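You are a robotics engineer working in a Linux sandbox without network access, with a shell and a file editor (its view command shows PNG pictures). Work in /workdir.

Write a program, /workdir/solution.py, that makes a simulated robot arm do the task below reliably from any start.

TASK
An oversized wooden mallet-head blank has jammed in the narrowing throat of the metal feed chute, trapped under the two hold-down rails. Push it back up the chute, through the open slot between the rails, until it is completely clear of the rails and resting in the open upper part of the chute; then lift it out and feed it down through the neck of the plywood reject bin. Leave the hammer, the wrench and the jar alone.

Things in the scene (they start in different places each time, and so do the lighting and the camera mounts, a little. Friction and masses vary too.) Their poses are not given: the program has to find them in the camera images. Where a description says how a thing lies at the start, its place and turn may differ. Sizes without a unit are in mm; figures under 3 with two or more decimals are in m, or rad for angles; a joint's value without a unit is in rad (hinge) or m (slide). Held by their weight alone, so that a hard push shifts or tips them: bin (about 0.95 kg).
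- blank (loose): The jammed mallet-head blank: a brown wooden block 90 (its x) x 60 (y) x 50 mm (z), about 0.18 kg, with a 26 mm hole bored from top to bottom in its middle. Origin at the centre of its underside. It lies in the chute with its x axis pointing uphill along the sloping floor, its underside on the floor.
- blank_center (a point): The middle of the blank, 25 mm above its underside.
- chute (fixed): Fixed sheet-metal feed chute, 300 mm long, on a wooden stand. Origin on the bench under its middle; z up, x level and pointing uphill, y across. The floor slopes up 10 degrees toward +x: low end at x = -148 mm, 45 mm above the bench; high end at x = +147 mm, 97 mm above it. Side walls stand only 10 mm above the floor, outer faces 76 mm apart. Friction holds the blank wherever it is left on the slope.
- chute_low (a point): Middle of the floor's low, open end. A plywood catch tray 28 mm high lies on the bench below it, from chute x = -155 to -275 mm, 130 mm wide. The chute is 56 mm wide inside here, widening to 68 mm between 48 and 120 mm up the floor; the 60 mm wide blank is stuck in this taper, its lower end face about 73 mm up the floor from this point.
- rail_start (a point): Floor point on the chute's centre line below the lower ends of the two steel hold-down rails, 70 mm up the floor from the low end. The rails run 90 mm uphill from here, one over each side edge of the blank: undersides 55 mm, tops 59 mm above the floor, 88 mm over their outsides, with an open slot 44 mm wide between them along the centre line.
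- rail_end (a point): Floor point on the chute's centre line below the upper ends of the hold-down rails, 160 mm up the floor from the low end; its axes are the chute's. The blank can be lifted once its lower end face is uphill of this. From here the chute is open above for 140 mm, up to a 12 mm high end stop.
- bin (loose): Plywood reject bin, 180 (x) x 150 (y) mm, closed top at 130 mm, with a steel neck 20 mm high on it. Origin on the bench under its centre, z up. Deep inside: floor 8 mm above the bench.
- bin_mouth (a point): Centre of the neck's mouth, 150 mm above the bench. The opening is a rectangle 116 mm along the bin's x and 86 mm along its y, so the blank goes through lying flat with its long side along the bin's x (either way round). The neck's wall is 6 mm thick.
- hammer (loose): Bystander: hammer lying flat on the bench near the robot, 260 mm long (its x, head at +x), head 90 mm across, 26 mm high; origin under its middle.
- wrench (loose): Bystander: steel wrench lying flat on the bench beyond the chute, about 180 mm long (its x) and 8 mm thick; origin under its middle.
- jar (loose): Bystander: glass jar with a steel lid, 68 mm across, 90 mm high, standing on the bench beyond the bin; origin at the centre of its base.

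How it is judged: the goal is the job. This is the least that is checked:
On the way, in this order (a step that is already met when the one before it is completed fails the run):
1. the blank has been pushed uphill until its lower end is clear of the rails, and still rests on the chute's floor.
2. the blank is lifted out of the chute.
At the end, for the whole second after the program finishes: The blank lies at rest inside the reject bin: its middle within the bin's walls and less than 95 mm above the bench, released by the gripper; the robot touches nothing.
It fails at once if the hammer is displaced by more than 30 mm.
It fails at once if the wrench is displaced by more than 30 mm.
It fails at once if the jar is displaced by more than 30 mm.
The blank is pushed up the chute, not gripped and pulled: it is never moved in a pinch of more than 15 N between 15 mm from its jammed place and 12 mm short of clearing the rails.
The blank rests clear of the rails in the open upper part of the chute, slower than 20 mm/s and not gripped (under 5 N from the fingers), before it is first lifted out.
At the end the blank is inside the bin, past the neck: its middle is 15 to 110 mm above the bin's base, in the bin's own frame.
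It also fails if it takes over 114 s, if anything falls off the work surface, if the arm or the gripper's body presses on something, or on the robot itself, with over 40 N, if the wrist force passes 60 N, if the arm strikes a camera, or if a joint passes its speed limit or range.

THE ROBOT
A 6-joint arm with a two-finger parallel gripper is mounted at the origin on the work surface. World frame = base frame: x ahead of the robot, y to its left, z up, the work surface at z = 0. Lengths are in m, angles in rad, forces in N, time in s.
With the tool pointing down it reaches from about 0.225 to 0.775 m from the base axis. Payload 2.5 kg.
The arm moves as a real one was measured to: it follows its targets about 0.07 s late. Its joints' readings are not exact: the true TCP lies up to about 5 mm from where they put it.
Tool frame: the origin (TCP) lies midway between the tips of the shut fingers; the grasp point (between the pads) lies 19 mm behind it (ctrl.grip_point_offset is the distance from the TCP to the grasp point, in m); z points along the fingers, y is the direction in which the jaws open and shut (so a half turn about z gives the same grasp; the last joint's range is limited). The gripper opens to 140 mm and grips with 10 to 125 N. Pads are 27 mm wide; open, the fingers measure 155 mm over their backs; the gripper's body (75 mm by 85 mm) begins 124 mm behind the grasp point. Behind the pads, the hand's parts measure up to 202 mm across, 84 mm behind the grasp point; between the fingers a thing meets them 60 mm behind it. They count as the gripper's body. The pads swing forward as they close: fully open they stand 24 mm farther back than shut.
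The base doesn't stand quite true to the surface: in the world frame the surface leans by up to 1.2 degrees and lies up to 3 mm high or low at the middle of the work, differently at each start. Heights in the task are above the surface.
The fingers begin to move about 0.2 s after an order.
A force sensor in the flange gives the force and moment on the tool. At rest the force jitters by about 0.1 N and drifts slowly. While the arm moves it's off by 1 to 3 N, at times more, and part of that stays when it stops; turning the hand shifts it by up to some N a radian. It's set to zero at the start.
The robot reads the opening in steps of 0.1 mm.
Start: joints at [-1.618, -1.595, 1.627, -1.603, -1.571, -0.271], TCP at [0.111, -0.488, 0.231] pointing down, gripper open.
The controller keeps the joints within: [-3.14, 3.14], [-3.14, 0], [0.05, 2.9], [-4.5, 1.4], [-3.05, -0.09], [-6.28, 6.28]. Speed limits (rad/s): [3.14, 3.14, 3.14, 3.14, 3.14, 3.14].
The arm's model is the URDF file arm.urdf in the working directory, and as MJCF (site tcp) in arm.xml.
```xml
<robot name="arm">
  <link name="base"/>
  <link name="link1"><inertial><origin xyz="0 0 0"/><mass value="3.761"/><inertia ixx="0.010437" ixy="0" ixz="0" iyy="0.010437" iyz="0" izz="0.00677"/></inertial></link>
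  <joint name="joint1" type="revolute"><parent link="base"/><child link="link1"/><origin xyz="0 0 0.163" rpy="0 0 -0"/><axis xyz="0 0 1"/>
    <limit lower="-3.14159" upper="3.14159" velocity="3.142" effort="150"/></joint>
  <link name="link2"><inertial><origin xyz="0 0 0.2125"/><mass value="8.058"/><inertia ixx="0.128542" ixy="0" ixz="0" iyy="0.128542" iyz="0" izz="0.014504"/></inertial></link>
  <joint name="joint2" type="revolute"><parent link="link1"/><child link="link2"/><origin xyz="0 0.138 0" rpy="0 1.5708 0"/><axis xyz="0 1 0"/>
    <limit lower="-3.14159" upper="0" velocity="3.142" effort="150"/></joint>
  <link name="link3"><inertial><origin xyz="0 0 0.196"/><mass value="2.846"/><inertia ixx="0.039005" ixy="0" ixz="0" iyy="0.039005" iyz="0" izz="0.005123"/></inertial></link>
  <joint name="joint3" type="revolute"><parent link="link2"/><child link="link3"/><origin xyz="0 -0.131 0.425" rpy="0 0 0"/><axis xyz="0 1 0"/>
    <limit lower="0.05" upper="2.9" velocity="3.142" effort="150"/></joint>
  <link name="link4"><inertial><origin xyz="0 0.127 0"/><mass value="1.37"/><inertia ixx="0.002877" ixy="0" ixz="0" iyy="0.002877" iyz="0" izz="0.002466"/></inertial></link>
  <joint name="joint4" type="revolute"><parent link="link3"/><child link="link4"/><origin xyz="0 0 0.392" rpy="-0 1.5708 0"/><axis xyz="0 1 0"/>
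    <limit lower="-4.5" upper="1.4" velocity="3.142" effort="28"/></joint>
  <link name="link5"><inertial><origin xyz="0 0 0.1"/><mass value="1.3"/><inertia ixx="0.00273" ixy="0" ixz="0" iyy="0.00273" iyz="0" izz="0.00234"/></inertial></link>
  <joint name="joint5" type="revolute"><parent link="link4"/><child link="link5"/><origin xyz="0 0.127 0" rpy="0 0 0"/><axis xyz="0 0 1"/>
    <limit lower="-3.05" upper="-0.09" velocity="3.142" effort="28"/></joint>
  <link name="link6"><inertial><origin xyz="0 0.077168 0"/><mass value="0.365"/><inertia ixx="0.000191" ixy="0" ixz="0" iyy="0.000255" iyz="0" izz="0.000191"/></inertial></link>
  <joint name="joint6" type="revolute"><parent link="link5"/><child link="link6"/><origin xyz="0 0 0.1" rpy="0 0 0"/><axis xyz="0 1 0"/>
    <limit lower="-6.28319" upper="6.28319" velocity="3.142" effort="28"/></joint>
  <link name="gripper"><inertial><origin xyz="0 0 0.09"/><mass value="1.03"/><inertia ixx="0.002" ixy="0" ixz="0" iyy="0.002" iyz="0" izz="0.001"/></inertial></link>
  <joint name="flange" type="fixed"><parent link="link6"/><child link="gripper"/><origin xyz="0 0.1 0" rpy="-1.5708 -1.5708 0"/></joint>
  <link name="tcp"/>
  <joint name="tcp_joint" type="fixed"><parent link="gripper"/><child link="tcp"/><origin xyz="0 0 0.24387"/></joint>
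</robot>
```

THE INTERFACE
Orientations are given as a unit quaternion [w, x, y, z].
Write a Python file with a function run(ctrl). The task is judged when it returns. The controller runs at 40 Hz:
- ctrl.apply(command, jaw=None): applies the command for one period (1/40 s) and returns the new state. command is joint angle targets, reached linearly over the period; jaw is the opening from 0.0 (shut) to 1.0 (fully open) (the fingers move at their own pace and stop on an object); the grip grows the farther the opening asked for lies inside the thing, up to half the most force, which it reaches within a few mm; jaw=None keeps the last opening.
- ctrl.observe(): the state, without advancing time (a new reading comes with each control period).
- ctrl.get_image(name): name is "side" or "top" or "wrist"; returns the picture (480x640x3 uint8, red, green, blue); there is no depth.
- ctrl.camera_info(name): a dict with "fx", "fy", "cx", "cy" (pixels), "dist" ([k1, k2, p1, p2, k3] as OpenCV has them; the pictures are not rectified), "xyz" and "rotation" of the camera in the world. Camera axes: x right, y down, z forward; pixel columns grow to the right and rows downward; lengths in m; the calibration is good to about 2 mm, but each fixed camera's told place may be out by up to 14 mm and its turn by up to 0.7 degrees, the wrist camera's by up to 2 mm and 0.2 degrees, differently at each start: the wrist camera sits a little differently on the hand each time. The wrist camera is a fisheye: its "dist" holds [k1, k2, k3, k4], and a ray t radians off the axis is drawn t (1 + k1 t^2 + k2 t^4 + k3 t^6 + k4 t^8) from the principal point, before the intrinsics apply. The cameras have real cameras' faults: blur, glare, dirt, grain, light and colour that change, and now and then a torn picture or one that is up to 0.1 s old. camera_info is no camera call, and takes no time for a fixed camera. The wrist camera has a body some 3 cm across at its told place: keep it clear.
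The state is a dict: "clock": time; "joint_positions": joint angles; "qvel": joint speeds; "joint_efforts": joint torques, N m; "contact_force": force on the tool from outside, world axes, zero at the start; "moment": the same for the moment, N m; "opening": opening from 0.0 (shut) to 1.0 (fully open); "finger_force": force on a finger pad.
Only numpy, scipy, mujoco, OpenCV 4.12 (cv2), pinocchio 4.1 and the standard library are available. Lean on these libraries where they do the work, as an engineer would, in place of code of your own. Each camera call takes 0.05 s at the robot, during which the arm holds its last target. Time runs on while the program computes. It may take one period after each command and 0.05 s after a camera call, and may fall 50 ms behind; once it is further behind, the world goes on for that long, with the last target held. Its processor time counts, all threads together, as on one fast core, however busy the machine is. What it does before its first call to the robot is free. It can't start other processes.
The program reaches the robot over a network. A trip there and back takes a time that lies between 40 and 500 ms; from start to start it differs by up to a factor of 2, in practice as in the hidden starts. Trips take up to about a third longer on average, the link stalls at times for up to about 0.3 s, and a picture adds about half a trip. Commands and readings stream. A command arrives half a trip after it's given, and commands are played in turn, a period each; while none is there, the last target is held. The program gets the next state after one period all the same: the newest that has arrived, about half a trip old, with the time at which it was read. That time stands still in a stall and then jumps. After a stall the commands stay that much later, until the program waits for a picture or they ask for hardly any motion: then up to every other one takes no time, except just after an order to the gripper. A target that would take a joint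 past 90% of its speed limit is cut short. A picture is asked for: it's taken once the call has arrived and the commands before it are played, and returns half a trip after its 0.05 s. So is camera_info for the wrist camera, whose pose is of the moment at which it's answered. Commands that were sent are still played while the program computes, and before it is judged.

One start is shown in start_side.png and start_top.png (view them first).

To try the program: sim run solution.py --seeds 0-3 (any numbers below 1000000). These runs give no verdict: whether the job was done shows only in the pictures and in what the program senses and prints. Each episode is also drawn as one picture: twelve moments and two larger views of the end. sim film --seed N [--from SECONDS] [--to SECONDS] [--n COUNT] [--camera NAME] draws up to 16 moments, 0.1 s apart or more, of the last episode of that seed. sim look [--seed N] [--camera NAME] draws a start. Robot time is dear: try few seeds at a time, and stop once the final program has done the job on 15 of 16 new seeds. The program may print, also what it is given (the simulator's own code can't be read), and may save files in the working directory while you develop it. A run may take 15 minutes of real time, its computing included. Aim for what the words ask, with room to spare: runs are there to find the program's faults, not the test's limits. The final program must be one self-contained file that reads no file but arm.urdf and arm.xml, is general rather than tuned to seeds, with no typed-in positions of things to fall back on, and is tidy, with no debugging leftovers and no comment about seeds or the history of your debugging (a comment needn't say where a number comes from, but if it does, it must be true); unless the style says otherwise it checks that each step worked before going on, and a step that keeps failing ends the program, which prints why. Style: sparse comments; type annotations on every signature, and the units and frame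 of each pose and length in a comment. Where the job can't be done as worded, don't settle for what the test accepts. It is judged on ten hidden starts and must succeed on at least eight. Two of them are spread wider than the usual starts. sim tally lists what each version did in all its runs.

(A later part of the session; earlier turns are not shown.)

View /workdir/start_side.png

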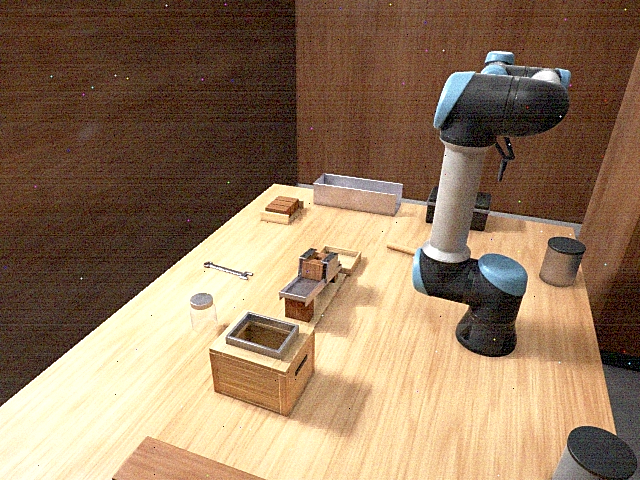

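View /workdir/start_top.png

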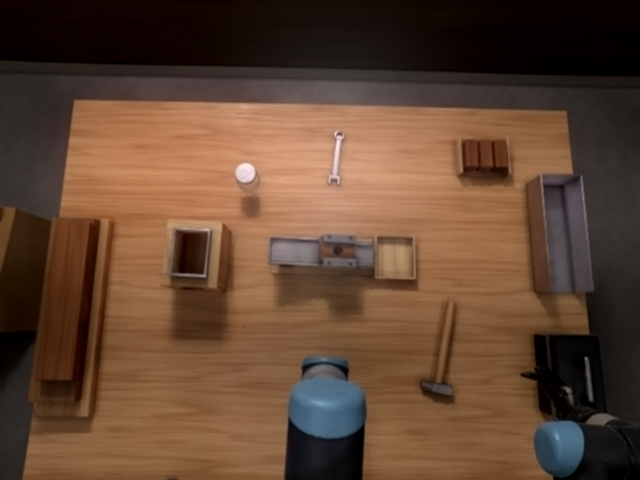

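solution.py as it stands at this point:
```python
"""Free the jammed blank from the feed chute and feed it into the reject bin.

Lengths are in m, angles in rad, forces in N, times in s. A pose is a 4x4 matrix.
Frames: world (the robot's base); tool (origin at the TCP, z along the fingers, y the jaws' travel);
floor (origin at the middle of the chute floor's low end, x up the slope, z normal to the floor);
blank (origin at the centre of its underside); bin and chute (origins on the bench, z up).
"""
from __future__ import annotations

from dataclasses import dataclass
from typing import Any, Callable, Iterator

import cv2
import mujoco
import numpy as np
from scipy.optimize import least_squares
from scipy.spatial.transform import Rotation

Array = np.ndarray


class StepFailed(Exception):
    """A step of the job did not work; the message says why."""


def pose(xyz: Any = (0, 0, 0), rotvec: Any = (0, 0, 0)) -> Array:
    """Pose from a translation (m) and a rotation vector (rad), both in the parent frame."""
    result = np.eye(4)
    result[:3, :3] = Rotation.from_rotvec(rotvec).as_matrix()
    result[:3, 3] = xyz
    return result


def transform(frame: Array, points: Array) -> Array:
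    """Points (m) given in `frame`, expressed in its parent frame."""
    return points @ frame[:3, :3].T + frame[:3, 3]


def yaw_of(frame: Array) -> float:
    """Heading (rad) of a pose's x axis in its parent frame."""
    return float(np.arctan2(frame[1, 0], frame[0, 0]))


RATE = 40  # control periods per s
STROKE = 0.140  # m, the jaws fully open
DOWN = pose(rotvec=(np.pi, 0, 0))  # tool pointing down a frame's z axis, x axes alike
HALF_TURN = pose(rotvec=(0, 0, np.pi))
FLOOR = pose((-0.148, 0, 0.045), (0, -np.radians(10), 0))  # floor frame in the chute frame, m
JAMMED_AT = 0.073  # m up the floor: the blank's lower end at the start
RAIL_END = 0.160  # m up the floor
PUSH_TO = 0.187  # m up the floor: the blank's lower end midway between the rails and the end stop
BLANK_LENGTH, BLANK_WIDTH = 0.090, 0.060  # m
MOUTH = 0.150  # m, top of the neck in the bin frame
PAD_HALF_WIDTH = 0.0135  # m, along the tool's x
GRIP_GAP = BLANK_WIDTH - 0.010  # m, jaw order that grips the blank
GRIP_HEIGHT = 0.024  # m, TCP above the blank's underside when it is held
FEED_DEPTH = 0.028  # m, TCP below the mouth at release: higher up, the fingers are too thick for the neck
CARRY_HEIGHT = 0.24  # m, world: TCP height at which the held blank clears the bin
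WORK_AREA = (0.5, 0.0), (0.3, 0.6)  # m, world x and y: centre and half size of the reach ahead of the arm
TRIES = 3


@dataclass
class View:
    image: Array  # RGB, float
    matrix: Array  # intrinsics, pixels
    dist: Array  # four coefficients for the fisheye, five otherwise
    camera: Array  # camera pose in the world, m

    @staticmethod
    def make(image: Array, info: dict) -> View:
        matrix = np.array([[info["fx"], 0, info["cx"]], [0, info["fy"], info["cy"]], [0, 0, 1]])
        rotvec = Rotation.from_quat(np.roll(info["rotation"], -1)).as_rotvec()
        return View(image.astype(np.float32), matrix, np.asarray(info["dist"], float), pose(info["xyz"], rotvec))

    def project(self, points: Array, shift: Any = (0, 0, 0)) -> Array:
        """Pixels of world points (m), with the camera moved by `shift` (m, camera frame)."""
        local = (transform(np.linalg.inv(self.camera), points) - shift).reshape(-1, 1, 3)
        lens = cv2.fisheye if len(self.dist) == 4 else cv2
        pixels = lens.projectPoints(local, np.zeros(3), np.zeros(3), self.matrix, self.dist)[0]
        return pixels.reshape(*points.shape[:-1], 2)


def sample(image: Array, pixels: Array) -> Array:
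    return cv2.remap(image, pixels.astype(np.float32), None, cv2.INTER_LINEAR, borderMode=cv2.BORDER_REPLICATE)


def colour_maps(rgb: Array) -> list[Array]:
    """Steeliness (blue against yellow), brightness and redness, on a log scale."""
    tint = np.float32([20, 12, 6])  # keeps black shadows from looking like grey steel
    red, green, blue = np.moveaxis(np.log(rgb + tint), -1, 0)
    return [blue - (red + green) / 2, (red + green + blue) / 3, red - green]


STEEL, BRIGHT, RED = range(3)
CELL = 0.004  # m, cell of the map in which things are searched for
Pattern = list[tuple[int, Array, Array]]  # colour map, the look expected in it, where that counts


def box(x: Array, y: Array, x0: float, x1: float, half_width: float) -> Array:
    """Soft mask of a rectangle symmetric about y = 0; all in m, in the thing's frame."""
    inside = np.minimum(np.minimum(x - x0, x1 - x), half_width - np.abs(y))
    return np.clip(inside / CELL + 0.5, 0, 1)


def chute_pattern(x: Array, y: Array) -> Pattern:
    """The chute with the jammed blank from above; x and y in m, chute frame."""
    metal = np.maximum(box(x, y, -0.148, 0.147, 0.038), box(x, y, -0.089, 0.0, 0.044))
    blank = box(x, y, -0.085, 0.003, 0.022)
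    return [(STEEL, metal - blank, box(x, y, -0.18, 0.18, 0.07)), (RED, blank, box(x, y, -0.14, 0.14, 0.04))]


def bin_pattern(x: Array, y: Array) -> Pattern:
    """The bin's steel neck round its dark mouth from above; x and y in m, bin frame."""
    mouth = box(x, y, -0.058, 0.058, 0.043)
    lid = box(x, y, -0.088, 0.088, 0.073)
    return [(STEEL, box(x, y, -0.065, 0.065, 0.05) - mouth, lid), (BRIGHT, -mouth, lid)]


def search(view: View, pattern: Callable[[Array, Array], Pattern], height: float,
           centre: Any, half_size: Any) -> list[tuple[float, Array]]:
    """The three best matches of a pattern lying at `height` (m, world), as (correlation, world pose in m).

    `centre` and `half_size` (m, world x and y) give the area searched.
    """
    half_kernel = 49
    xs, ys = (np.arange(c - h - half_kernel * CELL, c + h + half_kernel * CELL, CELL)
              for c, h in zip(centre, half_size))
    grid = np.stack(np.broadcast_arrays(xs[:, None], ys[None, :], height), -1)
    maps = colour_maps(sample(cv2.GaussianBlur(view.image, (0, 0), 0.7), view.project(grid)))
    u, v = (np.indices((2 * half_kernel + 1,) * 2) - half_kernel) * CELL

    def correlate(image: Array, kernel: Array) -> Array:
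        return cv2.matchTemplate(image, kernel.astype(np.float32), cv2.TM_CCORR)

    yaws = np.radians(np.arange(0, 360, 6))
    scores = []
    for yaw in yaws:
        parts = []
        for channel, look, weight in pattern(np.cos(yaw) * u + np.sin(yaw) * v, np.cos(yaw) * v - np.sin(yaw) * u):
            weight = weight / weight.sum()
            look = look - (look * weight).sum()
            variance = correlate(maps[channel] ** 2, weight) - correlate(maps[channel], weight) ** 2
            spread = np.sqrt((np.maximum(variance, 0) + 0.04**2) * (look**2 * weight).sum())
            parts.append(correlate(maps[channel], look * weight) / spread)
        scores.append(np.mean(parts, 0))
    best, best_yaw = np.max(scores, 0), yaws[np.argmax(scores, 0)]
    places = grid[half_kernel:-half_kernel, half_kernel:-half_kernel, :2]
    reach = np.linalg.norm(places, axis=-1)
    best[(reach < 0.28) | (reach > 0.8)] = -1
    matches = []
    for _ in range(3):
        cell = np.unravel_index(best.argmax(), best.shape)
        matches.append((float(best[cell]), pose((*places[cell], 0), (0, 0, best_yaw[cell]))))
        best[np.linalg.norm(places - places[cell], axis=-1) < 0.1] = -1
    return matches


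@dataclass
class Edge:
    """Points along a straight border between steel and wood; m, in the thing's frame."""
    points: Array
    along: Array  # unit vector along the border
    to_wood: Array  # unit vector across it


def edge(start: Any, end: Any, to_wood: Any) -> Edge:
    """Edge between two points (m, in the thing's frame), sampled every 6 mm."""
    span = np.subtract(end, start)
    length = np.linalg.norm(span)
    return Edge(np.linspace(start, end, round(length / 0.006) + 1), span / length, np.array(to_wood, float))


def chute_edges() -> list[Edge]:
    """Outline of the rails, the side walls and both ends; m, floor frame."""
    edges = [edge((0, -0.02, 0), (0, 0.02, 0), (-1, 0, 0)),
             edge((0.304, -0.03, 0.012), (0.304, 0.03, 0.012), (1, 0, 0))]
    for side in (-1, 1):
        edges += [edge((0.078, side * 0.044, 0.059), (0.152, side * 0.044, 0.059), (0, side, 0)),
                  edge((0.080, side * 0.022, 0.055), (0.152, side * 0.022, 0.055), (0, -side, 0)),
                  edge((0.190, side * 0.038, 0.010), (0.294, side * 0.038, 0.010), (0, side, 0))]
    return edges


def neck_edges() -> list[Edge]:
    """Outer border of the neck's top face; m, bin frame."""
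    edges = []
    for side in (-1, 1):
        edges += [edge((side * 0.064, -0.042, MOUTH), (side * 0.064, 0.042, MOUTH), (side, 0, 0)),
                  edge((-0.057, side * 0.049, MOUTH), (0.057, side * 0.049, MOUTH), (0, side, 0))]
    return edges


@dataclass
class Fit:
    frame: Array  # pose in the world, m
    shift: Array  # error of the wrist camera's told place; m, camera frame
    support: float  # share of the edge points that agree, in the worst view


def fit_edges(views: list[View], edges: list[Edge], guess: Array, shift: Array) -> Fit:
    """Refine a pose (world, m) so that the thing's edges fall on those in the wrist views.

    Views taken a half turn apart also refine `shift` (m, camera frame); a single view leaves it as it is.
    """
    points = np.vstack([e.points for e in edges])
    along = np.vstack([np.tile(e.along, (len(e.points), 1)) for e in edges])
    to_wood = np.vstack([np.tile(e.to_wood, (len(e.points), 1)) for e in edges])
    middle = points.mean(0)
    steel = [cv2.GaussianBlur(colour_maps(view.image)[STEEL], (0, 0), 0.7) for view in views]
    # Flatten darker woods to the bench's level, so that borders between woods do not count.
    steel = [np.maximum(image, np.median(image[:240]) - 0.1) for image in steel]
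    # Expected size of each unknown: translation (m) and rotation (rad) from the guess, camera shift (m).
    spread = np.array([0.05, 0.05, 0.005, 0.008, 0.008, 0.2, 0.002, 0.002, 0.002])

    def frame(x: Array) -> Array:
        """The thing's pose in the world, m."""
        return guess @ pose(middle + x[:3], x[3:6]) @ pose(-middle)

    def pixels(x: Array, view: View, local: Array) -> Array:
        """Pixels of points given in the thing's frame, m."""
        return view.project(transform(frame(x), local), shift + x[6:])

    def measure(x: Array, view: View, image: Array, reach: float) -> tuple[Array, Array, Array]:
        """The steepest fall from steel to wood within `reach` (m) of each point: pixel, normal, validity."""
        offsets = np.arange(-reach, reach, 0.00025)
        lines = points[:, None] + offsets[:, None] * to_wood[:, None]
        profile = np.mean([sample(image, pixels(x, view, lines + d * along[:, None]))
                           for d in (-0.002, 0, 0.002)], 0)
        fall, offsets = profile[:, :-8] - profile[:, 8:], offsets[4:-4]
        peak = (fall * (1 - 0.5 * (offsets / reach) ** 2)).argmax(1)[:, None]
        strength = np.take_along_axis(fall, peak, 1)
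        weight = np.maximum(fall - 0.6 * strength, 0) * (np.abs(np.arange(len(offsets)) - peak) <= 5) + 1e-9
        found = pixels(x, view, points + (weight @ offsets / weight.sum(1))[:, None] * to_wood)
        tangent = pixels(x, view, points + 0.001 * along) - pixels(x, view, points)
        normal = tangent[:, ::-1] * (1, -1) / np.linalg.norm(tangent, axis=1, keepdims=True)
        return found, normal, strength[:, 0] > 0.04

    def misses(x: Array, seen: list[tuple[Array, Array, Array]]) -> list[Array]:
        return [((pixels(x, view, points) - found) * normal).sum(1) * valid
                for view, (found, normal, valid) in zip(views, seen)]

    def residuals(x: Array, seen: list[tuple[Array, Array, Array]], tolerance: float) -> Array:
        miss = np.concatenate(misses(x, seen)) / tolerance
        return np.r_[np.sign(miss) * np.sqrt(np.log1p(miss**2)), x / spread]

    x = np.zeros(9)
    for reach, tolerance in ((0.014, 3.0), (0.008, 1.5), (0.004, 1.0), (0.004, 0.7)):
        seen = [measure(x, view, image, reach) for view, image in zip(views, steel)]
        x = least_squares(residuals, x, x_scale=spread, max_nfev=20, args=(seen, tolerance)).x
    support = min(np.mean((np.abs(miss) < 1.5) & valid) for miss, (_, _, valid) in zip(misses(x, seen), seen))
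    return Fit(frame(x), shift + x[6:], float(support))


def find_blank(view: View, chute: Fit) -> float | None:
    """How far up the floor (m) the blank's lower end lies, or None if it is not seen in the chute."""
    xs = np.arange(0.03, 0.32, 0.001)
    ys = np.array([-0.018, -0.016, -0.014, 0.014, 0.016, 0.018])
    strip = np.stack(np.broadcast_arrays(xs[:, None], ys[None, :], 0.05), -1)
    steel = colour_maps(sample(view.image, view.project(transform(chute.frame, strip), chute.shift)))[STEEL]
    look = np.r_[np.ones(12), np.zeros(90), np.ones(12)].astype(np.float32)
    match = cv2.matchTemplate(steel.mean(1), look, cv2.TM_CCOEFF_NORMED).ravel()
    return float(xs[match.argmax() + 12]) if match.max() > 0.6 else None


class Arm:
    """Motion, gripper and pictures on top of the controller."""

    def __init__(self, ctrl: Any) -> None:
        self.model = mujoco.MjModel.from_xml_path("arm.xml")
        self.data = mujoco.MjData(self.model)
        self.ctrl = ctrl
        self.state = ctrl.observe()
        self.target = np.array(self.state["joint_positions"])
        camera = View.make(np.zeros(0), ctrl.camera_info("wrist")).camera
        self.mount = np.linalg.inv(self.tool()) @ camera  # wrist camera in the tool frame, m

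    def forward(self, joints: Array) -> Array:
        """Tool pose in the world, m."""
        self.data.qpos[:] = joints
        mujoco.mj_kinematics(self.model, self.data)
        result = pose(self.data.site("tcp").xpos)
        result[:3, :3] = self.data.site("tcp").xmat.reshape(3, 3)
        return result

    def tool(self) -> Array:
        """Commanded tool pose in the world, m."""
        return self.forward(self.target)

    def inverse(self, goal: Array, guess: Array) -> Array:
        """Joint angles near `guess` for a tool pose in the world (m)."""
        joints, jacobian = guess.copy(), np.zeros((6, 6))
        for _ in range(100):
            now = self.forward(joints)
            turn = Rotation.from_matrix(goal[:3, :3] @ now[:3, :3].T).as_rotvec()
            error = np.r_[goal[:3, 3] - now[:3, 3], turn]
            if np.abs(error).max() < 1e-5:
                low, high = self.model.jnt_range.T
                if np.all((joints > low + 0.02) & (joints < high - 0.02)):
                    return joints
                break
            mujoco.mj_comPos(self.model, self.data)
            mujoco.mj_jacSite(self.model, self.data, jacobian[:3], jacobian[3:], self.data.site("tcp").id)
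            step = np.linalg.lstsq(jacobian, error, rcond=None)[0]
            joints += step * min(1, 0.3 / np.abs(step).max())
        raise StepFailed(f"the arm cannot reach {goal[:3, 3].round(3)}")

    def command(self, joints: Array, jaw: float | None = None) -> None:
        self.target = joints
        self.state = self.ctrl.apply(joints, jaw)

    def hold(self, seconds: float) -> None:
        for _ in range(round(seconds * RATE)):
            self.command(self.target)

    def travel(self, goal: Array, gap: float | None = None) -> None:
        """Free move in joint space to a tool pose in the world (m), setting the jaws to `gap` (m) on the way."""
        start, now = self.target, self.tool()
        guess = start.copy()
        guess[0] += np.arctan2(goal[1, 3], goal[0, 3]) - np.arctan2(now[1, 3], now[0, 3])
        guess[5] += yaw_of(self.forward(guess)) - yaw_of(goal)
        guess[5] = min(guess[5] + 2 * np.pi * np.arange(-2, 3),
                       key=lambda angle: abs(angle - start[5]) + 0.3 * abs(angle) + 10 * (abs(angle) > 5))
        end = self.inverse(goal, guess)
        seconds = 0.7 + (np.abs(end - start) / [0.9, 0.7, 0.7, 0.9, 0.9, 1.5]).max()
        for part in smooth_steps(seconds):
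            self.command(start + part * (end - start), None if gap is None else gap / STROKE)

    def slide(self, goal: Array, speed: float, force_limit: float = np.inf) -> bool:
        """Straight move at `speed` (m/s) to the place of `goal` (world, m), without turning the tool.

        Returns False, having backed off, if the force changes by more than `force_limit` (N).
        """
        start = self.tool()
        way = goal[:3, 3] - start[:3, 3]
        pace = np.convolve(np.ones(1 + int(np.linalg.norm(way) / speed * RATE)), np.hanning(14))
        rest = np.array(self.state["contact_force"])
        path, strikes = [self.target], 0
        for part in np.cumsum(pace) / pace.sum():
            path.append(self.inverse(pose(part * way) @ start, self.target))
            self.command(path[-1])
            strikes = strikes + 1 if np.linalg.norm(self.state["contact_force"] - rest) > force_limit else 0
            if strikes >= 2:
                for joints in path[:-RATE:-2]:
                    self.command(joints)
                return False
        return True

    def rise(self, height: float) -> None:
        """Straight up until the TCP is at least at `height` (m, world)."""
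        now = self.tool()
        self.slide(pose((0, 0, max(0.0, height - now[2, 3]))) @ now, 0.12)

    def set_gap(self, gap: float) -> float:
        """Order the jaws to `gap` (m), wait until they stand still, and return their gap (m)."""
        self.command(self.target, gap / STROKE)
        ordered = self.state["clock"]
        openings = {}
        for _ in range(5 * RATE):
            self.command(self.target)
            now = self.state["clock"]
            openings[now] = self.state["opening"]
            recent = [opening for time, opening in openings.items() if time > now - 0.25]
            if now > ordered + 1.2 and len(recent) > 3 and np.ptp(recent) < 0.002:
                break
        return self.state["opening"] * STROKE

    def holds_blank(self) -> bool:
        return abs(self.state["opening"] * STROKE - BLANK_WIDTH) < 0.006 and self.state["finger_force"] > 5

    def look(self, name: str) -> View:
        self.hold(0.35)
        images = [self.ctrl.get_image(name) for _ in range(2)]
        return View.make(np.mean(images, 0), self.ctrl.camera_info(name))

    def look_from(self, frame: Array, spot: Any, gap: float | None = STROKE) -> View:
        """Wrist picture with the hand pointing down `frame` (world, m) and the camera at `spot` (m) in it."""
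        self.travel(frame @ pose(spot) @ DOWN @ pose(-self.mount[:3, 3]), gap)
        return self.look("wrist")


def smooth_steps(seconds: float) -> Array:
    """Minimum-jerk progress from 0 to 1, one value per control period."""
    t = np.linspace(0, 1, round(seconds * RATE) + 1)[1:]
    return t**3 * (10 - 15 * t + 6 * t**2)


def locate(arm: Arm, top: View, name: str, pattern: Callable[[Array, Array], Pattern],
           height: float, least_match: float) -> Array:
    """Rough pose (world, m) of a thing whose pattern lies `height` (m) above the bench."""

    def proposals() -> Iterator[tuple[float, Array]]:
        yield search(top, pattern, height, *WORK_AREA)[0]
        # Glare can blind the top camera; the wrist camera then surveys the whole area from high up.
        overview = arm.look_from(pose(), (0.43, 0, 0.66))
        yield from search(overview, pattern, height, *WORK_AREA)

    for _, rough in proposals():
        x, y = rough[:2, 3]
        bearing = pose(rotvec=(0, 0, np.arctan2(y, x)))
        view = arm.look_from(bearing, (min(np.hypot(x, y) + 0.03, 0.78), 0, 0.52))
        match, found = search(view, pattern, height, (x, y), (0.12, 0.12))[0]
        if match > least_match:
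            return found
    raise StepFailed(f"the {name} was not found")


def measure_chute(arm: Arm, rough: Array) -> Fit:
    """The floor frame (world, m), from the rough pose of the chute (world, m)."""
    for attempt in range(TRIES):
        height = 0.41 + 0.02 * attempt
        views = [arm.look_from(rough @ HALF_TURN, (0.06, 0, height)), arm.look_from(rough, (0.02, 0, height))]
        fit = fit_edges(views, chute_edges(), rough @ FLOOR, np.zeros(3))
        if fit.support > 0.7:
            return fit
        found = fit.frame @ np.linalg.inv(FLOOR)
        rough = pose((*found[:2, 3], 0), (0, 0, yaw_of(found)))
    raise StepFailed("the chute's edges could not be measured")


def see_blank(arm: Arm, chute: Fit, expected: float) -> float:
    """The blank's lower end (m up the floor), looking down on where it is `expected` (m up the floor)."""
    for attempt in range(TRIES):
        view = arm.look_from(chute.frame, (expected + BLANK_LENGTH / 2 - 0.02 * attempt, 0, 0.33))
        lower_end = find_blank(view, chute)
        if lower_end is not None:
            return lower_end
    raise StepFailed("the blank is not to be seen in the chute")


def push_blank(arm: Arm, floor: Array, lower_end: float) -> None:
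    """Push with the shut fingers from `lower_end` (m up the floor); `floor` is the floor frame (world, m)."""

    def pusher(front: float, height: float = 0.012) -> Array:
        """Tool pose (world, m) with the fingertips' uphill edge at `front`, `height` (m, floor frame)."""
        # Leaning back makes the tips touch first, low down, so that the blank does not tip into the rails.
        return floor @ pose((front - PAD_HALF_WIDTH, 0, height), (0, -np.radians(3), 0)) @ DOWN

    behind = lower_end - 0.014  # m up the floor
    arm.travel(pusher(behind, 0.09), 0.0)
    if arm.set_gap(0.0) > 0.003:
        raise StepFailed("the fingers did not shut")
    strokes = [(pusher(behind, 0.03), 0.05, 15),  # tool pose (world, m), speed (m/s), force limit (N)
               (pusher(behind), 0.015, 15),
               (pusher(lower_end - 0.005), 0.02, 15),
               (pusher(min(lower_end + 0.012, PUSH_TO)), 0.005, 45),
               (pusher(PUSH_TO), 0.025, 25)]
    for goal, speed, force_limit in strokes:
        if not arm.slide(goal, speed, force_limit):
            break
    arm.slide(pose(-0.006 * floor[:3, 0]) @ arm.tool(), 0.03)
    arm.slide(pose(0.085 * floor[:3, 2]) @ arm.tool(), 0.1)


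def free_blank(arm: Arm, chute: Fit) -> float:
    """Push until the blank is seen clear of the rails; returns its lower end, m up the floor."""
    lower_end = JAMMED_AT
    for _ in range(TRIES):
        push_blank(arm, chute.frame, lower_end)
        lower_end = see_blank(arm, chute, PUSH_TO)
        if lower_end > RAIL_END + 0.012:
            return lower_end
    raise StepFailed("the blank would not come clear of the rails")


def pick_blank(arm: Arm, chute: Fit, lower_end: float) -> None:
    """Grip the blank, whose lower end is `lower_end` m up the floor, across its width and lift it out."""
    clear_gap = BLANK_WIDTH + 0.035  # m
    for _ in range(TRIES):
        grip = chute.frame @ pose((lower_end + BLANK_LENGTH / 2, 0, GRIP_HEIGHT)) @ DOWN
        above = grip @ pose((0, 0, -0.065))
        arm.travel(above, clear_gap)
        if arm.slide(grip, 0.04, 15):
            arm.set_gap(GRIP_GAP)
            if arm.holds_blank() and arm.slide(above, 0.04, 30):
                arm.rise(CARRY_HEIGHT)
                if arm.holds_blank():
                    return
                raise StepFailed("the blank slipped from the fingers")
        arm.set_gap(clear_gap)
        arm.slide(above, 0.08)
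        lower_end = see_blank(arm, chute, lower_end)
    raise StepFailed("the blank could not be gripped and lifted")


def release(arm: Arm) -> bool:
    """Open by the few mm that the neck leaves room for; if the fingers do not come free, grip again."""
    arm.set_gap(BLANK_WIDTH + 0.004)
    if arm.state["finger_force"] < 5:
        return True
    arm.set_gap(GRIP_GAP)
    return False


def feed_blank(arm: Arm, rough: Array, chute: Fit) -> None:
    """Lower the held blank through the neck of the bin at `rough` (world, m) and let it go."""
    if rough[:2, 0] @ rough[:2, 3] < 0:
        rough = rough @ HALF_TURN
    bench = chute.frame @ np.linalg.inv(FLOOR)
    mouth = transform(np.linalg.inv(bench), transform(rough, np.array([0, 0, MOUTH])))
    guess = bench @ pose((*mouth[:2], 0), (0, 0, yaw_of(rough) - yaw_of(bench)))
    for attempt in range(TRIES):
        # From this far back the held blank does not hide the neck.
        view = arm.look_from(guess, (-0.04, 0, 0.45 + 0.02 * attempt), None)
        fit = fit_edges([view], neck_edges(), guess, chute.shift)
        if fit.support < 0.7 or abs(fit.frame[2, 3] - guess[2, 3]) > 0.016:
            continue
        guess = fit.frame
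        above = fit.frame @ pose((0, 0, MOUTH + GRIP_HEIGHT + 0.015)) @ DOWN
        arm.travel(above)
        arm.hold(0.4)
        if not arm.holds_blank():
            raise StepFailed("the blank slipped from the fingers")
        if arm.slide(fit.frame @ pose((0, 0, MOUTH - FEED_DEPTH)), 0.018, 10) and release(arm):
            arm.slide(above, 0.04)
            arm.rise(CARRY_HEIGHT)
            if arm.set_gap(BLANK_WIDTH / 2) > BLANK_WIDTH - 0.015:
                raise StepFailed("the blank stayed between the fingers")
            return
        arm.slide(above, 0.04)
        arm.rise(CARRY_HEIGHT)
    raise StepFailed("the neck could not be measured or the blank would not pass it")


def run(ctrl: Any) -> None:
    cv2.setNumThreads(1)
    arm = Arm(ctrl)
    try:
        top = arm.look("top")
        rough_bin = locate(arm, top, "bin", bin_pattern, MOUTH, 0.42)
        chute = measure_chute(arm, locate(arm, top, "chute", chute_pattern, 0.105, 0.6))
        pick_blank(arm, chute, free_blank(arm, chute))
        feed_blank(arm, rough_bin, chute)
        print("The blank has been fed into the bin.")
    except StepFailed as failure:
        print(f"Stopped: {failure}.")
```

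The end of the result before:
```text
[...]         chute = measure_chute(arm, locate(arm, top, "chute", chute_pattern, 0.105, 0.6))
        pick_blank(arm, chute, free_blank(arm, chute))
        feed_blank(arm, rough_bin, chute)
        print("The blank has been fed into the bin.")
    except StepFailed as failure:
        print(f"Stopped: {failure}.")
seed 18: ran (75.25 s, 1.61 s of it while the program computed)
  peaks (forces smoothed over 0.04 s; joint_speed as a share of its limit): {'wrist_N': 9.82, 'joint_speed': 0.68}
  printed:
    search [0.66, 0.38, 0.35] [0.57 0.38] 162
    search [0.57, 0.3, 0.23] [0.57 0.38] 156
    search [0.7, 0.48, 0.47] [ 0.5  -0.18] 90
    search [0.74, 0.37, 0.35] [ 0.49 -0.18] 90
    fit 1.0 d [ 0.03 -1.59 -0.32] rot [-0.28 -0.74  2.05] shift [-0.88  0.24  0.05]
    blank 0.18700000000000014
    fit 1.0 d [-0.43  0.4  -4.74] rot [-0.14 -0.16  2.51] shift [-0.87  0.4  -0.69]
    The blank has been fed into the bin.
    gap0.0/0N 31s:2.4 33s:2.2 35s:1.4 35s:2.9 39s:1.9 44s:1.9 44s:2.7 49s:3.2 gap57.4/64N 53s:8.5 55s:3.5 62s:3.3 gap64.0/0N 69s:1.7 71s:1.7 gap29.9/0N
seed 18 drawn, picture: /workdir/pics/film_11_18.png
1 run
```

```bash
cd /workdir; python - <<'EOF'
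s=open('solution.py').read()
s=s.replace("the blank's lower end midway between the rails and the end stop","the blank's lower end, with room both to the rails and to the end stop")
s=s.replace("    xs = np.arange(0.03, 0.32, 0.001)\n","    xs = np.arange(0.03, 0.32, 0.001)  # m, floor frame: lines over the blank's top, either side of its hole\n")
s=s.replace("        height = 0.41 + 0.02 * attempt\n","        height = 0.41 + 0.02 * attempt  # m, camera above the bench\n")
s=s.replace("    half_kernel = 49\n","    half_kernel = 49  # cells\n")
s=s.replace("    bench = chute.frame @","    # The chute frame (world, m) carries the bench's height and lean, which the bin shares.\n    bench = chute.frame @")
s=s.replace("pose((0, 0, -0.065))\n","pose((0, 0, -0.065))  # both tool poses in the world, m\n")
s=s.replace("GRIP_HEIGHT + 0.015)) @ DOWN\n","GRIP_HEIGHT + 0.015)) @ DOWN  # tool pose in the world, m\n")
open('solution.py','w').write(s)
EOF
sim run solution.py --seeds 1000-1007
```

```text
seed 1000: ran (67.44 s, 1.58 s of it while the program computed)
  peaks (forces smoothed over 0.04 s; joint_speed as a share of its limit): {'wrist_N': 10.36, 'joint_speed': 0.67}
  printed:
    The blank has been fed into the bin.
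seed 1001: ran (60.31 s, 1.64 s of it while the program computed)
  peaks (forces smoothed over 0.04 s; joint_speed as a share of its limit): {'wrist_N': 8.97, 'joint_speed': 0.67}
  printed:
    The blank has been fed into the bin.
seed 1002: ran (60.06 s, 1.72 s of it while the program computed)
  peaks (forces smoothed over 0.04 s; joint_speed as a share of its limit): {'wrist_N': 10.09, 'joint_speed': 0.67}
  printed:
    The blank has been fed into the bin.
seed 1003: ran (62.41 s, 1.66 s of it while the program computed)
  peaks (forces smoothed over 0.04 s; joint_speed as a share of its limit): {'wrist_N': 9.1, 'joint_speed': 0.67}
  printed:
    The blank has been fed into the bin.
seed 1004: ran (63.43 s, 1.6 s of it while the program computed)
  peaks (forces smoothed over 0.04 s; joint_speed as a share of its limit): {'wrist_N': 11.27, 'joint_speed': 0.68}
  printed:
    The blank has been fed into the bin.
seed 1005: ran (66.09 s, 1.62 s of it while the program computed)
  peaks (forces smoothed over 0.04 s; joint_speed as a share of its limit): {'wrist_N': 8.37, 'joint_speed': 0.67}
  printed:
    The blank has been fed into the bin.
seed 1006: ran (59.61 s, 1.64 s of it while the program computed)
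  peaks (forces smoothed over 0.04 s; joint_speed as a share of its limit): {'wrist_N': 7.75, 'joint_speed': 0.67}
  printed:
    The blank has been fed into the bin.
seed 1007: ran (61.92 s, 1.62 s of it while the program computed)
  peaks (forces smoothed over 0.04 s; joint_speed as a share of its limit): {'wrist_N': 7.7, 'joint_speed': 0.67}
  printed:
    The blank has been fed into the bin.
seed 1000 drawn, picture: /workdir/pics/film_19_1000.png
seed 1001 drawn, picture: /workdir/pics/film_19_1001.png
seed 1002 drawn, picture: /workdir/pics/film_19_1002.png
seed 1003 drawn, picture: /workdir/pics/film_19_1003.png
seed 1004 drawn, picture: /workdir/pics/film_19_1004.png
seed 1005 drawn, picture: /workdir/pics/film_19_1005.png
seed 1006 drawn, picture: /workdir/pics/film_19_1006.png
seed 1007 drawn, picture: /workdir/pics/film_19_1007.png
8 run
```

```bash
cd /workdir; cat > endm.py <<'EOF'
import cv2,glob,sys,numpy as np
t=[]
for s in range(int(sys.argv[1]),int(sys.argv[1])+8):
    im=cv2.imread(glob.glob(f'pics/film_*_{s}.png')[-1])
    w=cv2.resize(im[800:980,210:390],(360,360),interpolation=cv2.INTER_CUBIC)
    t.append(np.hstack([(255*(w/255)**.6).astype(np.uint8),cv2.resize(im[675:,600:],(480,360))]))
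cv2.imwrite('m.png',np.vstack([np.hstack(t[i:i+2]) for i in range(0,8,2)]))
EOF
python endm.py 1000
```

View /workdir/m.png

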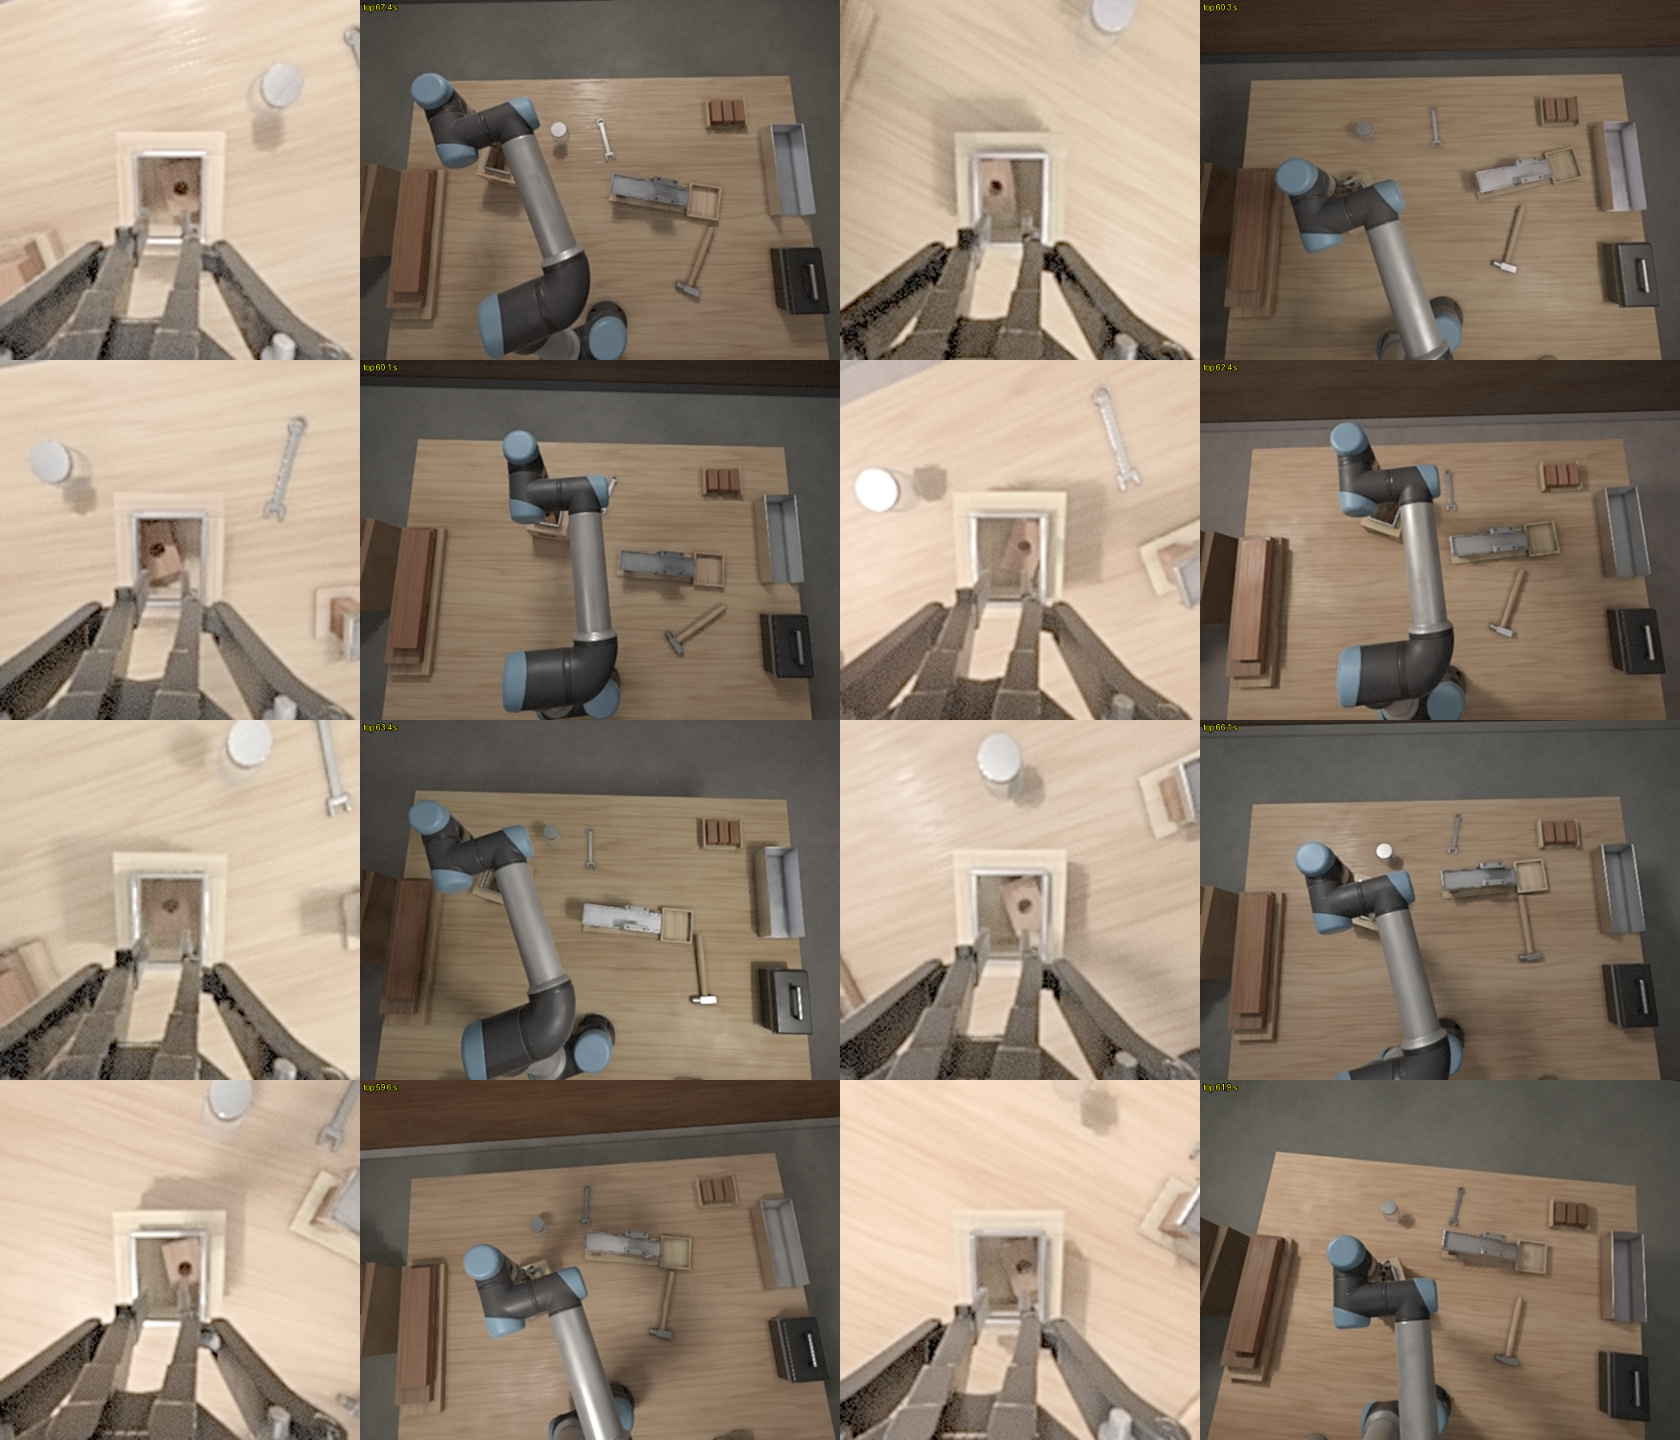

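```bash
cd /workdir; sim run solution.py --seeds 1008-1015 | grep -v drawn; python endm.py 1008; sim tally
```

View /workdir/m.png

```text
seed 1008: ran (60.09 s, 1.68 s of it while the program computed)
  peaks (forces smoothed over 0.04 s; joint_speed as a share of its limit): {'wrist_N': 10.06, 'joint_speed': 0.68}
  printed:
    The blank has been fed into the bin.
seed 1009: ran (62.15 s, 1.66 s of it while the program computed)
  peaks (forces smoothed over 0.04 s; joint_speed as a share of its limit): {'wrist_N': 8.94, 'joint_speed': 0.67}
  printed:
    The blank has been fed into the bin.
seed 1010: ran (60.13 s, 1.68 s of it while the program computed)
  peaks (forces smoothed over 0.04 s; joint_speed as a share of its limit): {'wrist_N': 8.35, 'joint_speed': 0.67}
  printed:
    The blank has been fed into the bin.
seed 1011: ran (62.21 s, 1.61 s of it while the program computed)
  peaks (forces smoothed over 0.04 s; joint_speed as a share of its limit): {'wrist_N': 7.72, 'joint_speed': 0.67}
  printed:
    The blank has been fed into the bin.
seed 1012: ran (60.86 s, 1.66 s of it while the program computed)
  peaks (forces smoothed over 0.04 s; joint_speed as a share of its limit): {'wrist_N': 9.98, 'joint_speed': 0.68}
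  printed:
    The blank has been fed into the bin.
seed 1013: ran (61.0 s, 1.59 s of it while the program computed)
  peaks (forces smoothed over 0.04 s; joint_speed as a share of its limit): {'wrist_N': 9.31, 'joint_speed': 0.67}
  printed:
    The blank has been fed into the bin.
seed 1014: ran (59.91 s, 1.65 s of it while the program computed)
  peaks (forces smoothed over 0.04 s; joint_speed as a share of its limit): {'wrist_N': 11.22, 'joint_speed': 0.68}
  printed:
    The blank has been fed into the bin.
seed 1015: ran (61.29 s, 1.62 s of it while the program computed)
  peaks (forces smoothed over 0.04 s; joint_speed as a share of its limit): {'wrist_N': 9.67, 'joint_speed': 0.67}
  printed:
    The blank has been fed into the bin.
8 run
version 1, probe.py: 1 runs, on seeds 0; peak wrist force 2 N, highest fall 0 mm
version 2, collect.py: 3 runs, on seeds 11,32,39; peak wrist force 8 N, highest fall 0 mm
version 3, dbg.py: 1 runs, on seeds 0; peak wrist force 13 N, highest fall 87 mm
version 4, dbg.py: 1 runs, on seeds 0; peak wrist force 9 N, highest fall 59 mm
version 5, dbg.py: 4 runs, on seeds 23,32,39,41; peak wrist force 11 N, highest fall 71 mm
version 6, dbg2.py: 1 runs, on seeds 18; peak wrist force 10 N, highest fall 56 mm
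version 7, solution.py as it stands: 16 runs, on seeds 1000-1015; peak wrist force 11 N, highest fall 70 mm
```

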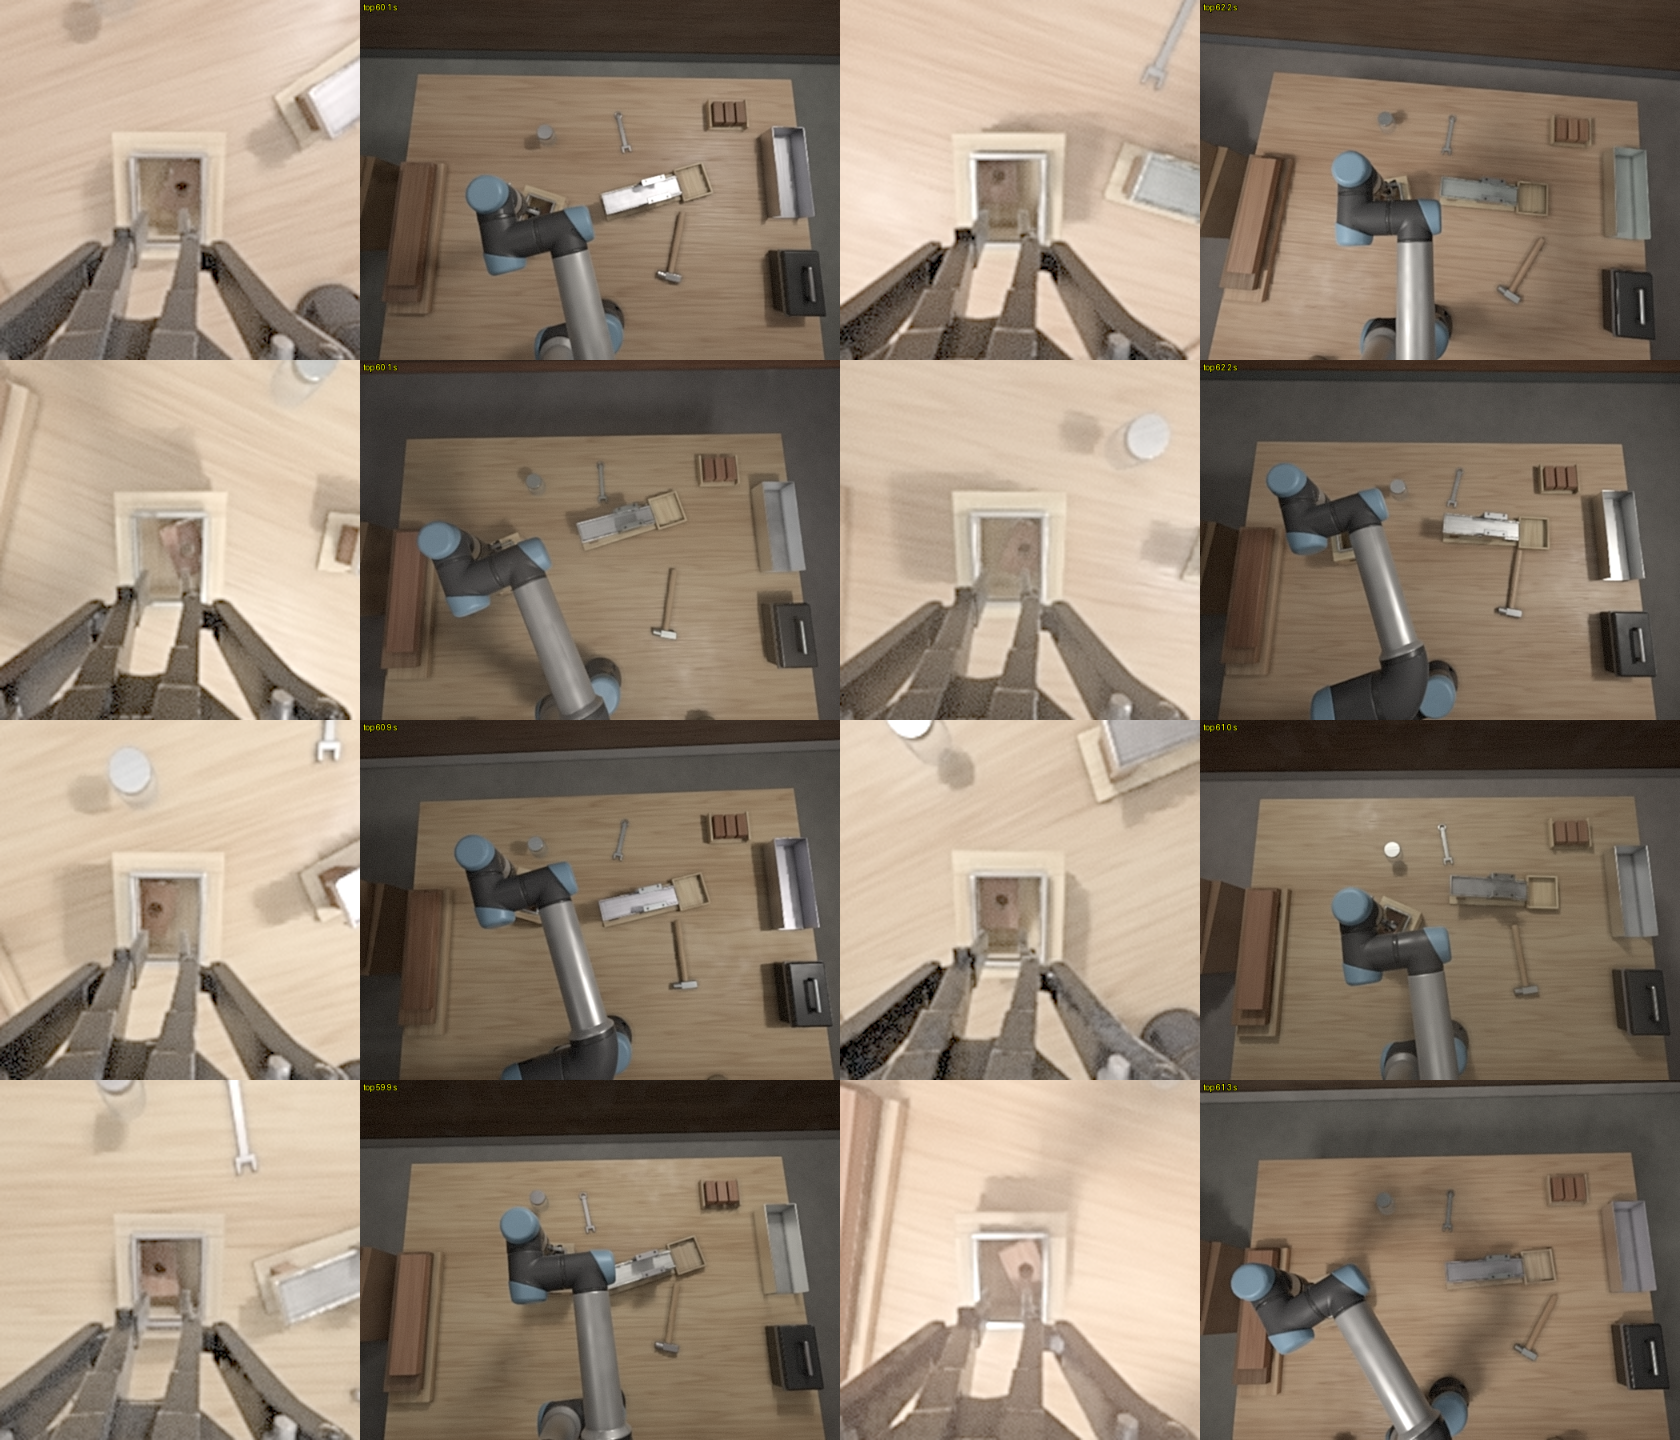

